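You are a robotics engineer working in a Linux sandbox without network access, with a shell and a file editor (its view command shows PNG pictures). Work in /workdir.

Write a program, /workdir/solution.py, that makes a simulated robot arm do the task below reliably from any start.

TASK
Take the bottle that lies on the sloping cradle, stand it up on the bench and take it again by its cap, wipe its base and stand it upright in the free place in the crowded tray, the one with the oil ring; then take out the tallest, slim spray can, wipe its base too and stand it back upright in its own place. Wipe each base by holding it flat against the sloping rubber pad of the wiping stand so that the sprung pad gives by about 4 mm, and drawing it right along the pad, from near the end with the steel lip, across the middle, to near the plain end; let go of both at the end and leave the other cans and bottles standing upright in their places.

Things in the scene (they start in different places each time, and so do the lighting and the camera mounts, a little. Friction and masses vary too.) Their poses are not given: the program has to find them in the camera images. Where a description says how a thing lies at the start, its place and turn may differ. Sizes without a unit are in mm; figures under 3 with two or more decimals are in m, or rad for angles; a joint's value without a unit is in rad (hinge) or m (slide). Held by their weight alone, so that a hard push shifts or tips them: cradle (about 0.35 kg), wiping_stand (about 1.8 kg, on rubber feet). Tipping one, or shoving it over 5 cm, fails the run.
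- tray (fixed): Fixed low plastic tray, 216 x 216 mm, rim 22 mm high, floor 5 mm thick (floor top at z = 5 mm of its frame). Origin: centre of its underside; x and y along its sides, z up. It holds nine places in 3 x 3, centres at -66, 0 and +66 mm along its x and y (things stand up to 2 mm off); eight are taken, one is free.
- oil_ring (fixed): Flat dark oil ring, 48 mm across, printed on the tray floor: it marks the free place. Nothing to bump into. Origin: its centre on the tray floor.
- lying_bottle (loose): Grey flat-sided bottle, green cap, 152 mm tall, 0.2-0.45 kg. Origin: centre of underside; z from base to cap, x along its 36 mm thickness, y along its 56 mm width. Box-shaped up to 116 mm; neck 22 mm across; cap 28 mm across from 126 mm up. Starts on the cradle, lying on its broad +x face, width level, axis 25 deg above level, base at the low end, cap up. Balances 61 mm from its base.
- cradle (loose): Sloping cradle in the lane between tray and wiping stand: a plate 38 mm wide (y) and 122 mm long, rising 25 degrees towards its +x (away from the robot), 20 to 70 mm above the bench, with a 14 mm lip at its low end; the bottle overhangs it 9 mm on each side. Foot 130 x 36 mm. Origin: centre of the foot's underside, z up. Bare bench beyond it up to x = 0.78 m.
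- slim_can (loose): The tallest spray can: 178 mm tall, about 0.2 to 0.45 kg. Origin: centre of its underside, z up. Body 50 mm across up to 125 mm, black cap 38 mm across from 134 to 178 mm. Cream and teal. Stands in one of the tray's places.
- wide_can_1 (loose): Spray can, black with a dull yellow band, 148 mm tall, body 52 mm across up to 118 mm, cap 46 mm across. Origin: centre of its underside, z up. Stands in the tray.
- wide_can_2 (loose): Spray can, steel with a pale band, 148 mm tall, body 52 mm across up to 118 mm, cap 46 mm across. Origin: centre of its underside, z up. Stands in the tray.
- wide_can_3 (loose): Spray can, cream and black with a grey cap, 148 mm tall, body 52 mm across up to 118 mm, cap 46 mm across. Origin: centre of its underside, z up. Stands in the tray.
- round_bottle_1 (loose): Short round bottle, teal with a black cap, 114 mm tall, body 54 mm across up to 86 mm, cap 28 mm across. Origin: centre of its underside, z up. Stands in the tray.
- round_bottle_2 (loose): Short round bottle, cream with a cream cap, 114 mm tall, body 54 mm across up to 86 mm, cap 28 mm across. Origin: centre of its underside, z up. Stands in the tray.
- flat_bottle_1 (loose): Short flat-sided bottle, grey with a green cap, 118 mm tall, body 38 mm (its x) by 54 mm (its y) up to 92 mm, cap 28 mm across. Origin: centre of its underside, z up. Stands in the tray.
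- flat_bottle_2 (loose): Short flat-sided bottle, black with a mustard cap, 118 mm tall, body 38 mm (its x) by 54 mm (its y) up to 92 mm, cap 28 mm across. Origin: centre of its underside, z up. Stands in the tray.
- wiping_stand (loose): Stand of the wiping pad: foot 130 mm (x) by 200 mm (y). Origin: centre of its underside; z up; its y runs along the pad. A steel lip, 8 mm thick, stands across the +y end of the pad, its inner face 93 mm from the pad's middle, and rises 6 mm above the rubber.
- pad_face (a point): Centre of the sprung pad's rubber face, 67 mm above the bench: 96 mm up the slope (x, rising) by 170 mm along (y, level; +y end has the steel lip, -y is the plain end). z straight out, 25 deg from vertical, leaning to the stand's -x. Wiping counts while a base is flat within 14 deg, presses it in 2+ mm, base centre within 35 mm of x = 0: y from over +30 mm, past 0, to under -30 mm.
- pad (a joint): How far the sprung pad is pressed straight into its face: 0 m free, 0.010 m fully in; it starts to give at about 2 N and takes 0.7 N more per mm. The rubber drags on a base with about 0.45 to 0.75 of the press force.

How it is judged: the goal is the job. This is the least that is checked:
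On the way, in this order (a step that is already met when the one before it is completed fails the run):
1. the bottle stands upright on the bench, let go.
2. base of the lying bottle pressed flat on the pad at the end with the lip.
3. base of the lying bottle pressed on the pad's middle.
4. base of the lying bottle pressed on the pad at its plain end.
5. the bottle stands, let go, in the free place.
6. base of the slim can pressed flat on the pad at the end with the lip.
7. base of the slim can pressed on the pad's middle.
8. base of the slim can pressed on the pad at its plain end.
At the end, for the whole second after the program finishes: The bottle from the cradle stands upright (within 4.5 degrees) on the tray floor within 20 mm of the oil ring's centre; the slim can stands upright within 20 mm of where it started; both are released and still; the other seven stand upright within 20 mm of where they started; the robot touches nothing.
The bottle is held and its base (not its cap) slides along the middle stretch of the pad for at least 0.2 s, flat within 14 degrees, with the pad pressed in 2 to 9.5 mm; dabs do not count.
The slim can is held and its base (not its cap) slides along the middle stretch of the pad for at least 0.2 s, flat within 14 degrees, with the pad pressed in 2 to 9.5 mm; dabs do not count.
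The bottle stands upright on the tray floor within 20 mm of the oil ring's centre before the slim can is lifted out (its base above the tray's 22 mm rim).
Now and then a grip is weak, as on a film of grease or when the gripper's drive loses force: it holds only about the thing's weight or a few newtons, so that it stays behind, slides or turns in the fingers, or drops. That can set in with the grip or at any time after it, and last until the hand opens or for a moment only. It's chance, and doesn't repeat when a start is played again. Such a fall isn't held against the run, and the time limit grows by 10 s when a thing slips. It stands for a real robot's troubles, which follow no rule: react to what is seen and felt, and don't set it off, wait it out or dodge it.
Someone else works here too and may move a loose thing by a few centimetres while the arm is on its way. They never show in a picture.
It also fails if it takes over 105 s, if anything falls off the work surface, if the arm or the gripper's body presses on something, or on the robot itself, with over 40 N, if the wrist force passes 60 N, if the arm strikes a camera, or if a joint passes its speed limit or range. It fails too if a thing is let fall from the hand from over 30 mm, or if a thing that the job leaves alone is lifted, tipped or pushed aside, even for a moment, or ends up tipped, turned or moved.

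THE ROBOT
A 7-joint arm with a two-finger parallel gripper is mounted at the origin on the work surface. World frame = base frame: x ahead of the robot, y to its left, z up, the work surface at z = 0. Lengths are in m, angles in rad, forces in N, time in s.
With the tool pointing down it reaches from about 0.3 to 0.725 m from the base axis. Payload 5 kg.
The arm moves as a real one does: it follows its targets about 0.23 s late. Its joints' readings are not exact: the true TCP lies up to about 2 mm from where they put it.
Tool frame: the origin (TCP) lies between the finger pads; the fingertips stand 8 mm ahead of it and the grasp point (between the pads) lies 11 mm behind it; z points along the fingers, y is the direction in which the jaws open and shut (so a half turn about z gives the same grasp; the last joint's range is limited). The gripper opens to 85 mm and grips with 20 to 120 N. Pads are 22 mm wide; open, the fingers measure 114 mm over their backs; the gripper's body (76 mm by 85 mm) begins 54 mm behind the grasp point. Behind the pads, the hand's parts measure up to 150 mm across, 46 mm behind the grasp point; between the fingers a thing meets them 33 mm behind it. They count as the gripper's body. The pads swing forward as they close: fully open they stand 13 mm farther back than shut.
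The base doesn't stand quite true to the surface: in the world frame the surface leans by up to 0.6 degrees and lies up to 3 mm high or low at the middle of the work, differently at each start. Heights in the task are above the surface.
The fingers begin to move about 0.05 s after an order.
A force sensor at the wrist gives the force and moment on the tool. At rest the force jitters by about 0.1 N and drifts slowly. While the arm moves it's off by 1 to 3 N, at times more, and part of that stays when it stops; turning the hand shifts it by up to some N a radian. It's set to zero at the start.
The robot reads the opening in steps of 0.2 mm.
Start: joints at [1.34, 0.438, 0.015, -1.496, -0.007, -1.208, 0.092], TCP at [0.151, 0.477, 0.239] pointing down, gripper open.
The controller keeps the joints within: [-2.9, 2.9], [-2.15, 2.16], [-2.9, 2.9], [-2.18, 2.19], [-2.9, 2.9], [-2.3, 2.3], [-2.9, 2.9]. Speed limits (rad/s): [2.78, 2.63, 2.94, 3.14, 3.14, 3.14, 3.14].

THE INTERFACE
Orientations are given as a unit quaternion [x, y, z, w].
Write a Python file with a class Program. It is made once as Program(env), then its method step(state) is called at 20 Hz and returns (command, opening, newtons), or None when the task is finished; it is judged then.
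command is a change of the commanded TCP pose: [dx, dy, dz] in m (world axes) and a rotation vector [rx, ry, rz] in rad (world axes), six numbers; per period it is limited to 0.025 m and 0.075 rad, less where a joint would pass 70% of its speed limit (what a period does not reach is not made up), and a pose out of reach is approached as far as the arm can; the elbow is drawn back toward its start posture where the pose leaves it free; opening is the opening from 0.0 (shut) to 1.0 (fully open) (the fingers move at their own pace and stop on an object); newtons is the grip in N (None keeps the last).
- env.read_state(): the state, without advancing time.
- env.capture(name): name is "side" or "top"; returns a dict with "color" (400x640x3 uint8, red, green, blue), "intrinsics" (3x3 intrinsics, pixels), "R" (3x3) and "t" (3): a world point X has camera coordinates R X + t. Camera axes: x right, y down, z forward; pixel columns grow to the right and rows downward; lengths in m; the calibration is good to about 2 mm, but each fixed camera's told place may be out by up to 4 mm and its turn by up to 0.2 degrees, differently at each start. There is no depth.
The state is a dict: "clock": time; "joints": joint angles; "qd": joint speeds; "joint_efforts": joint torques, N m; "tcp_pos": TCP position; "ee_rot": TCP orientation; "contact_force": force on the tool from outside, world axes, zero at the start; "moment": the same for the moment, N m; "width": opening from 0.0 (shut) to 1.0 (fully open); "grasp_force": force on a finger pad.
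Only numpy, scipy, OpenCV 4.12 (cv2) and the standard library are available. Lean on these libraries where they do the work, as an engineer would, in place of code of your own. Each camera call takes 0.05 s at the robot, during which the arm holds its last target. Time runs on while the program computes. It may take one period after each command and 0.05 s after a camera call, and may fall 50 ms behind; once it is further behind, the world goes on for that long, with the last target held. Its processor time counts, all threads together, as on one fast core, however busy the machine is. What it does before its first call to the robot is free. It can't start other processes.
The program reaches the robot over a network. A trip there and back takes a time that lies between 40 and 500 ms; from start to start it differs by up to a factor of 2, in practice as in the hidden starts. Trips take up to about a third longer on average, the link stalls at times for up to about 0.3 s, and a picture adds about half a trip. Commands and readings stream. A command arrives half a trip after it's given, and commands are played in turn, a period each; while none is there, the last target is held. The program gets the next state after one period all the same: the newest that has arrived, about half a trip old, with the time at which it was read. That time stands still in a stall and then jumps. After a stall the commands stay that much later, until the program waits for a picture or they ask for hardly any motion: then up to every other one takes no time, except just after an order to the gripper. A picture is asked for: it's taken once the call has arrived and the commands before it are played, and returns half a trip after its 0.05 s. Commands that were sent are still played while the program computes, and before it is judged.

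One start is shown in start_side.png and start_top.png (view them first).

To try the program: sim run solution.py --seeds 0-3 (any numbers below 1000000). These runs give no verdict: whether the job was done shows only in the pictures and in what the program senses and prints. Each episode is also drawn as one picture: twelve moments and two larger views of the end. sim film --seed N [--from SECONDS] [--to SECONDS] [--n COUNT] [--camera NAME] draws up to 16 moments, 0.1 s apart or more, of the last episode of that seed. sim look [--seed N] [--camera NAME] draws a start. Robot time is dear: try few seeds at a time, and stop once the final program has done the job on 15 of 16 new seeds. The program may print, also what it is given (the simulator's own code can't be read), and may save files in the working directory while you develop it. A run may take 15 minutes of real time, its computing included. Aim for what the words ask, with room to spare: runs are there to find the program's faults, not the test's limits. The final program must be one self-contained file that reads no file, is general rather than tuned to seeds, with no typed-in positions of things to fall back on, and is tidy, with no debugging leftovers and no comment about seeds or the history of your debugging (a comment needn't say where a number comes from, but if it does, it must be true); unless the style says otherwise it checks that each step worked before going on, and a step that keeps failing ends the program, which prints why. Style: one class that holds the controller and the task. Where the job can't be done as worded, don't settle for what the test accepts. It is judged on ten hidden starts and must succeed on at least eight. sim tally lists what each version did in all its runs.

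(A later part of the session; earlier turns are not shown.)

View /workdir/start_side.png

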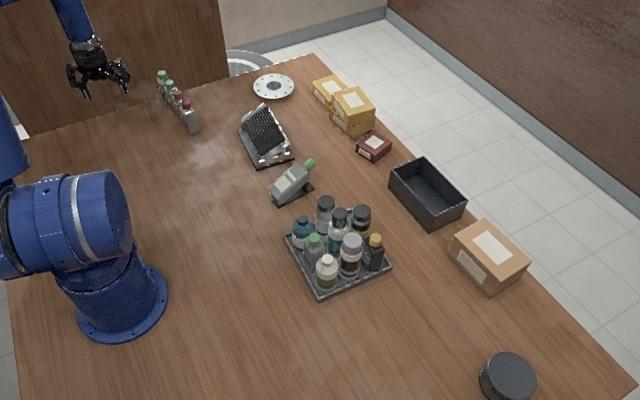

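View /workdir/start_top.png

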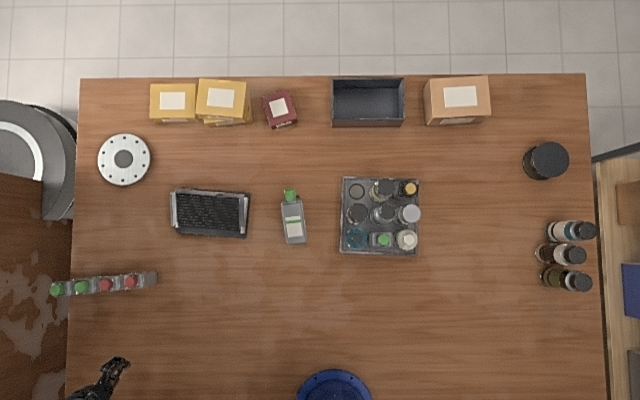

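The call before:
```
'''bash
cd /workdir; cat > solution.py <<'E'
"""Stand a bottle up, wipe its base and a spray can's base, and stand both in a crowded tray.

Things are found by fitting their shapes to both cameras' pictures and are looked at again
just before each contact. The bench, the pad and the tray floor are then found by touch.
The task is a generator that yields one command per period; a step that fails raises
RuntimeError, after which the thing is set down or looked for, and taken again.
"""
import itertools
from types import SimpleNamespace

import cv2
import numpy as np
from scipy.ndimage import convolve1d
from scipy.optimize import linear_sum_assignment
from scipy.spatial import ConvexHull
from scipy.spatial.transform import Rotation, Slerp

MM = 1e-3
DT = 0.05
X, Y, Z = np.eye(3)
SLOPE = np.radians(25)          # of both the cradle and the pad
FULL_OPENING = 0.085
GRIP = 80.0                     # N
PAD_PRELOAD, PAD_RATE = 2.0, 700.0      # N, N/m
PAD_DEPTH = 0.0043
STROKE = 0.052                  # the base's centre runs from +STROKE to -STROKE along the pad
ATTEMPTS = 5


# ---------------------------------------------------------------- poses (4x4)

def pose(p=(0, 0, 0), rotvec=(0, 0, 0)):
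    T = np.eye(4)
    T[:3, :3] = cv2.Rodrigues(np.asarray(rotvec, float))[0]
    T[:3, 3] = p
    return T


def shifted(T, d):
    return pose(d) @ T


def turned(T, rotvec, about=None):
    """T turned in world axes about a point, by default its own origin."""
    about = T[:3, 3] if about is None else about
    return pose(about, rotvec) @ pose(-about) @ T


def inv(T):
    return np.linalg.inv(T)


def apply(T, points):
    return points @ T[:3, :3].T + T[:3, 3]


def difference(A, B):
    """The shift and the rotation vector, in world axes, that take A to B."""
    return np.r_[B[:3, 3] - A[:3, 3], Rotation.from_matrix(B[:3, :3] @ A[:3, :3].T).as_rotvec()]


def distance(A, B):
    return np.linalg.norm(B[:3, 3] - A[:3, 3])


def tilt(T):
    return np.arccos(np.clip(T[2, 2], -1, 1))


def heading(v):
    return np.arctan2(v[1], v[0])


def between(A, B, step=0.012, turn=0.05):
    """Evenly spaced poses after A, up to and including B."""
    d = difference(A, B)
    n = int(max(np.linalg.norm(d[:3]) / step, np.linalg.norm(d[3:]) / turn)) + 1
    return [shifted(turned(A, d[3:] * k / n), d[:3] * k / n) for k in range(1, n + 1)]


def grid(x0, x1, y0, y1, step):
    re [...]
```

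```text
[1.29 0.13 0.28] [0.47 0.73] [0.32 0.5 ] [0.546 0.046] 15 [ 0.2  1.  -0.2 -1.1  0.2 -1.3  0.2] [0.64 0.12] 0 [np.float64(0.605), np.float64(0.514)]
[1.6  0.16 0.25] [0.51 0.78] [0.34 0.67] [ 0.537 -0.06 ] 15 [ 0.   1.  -0.2 -1.1  0.2 -1.3  0.1] [ 0.66 -0.1 ] 0 [np.float64(0.488), np.float64(0.576)]
[1.42 0.18 0.42] [0.52 0.69] [0.36 0.59] [0.561 0.03 ] 15 [ 0.2  1.  -0.1 -1.   0.2 -1.4  0.1] [0.68 0.1 ] 0 [np.float64(0.496), np.float64(0.64)]
[1.78 0.23 0.31] [0.51 0.78] [0.38 0.72] [0.547 0.011] 15 [ 0.2  1.  -0.1 -1.1  0.1 -1.3 -0.2] [ 0.66 -0.04] 0 [np.float64(0.674), np.float64(0.553)]
[1.56 0.21 0.28] [0.43 0.67] [0.36 0.55] [ 0.494 -0.044] 15 [ 0.1  0.9 -0.3 -1.3  0.2 -1.2 -0. ] [ 0.66 -0.04] 0 [np.float64(0.587), np.float64(0.525)]
[1.55 0.23 0.72] [0.48 0.68] [0.39 0.6 ] [ 0.582 -0.059] 15 [ 0.   1.1 -0.1 -0.9  0.1 -1.4 -0.1] [ 0.44 -0.1 ] 45 [np.float64(0.614), np.float64(0.671)]
[1.56 0.2  0.26] [0.52 0.56] [0.33 0.58] [ 0.528 -0.059] 15 [ 0.   1.  -0.2 -1.1  0.2 -1.3  0.1] [ 0.66 -0.1 ] 0 [np.float64(0.652), np.float64(0.549)]
[1.72 0.18 0.31] [0.47 0.67] [0.33 0.58] [ 0.541 -0.095] 15 [-0.   1.  -0.2 -1.1  0.2 -1.3 -0.1] [ 0.66 -0.02] 0 [np.float64(0.631), np.float64(0.544)]
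[1.58 0.19 0.22] [0.52 0.67] [0.33 0.6 ] [ 0.549 -0.039] 15 [ 0.1  1.  -0.2 -1.1  0.1 -1.3 -0.1] [ 0.68 -0.04] 0 [np.float64(0.616), np.float64(0.554)]
[1.4  0.11 0.17] [0.36 0.5 ] [0.32 0.46] [0.534 0.042] 15 [ 0.2  1.  -0.2 -1.1  0.2 -1.3  0.2] [0.66 0.02] 0 [np.float64(0.616), np.float64(0.559)]
[1.08 0.09 0.17] [0.35 0.39] [0.27 0.47] [0.492 0.097] 15 [ 0.4  0.9 -0.2 -1.3  0.2 -1.2 -0.1] [0.66 0.08] 0 [np.float64(0.572), np.float64(0.605)]
[1.   0.08 0.16] [0.42 0.59] [0.32 0.6 ] [ 0.496 -0.102] 15 [ 0.1  0.9 -0.2 -1.3  0.1 -1.2 -0.4] [ 0.64 -0.1 ] 0 [np.float64(0.484), np.float64(0.509)]
```

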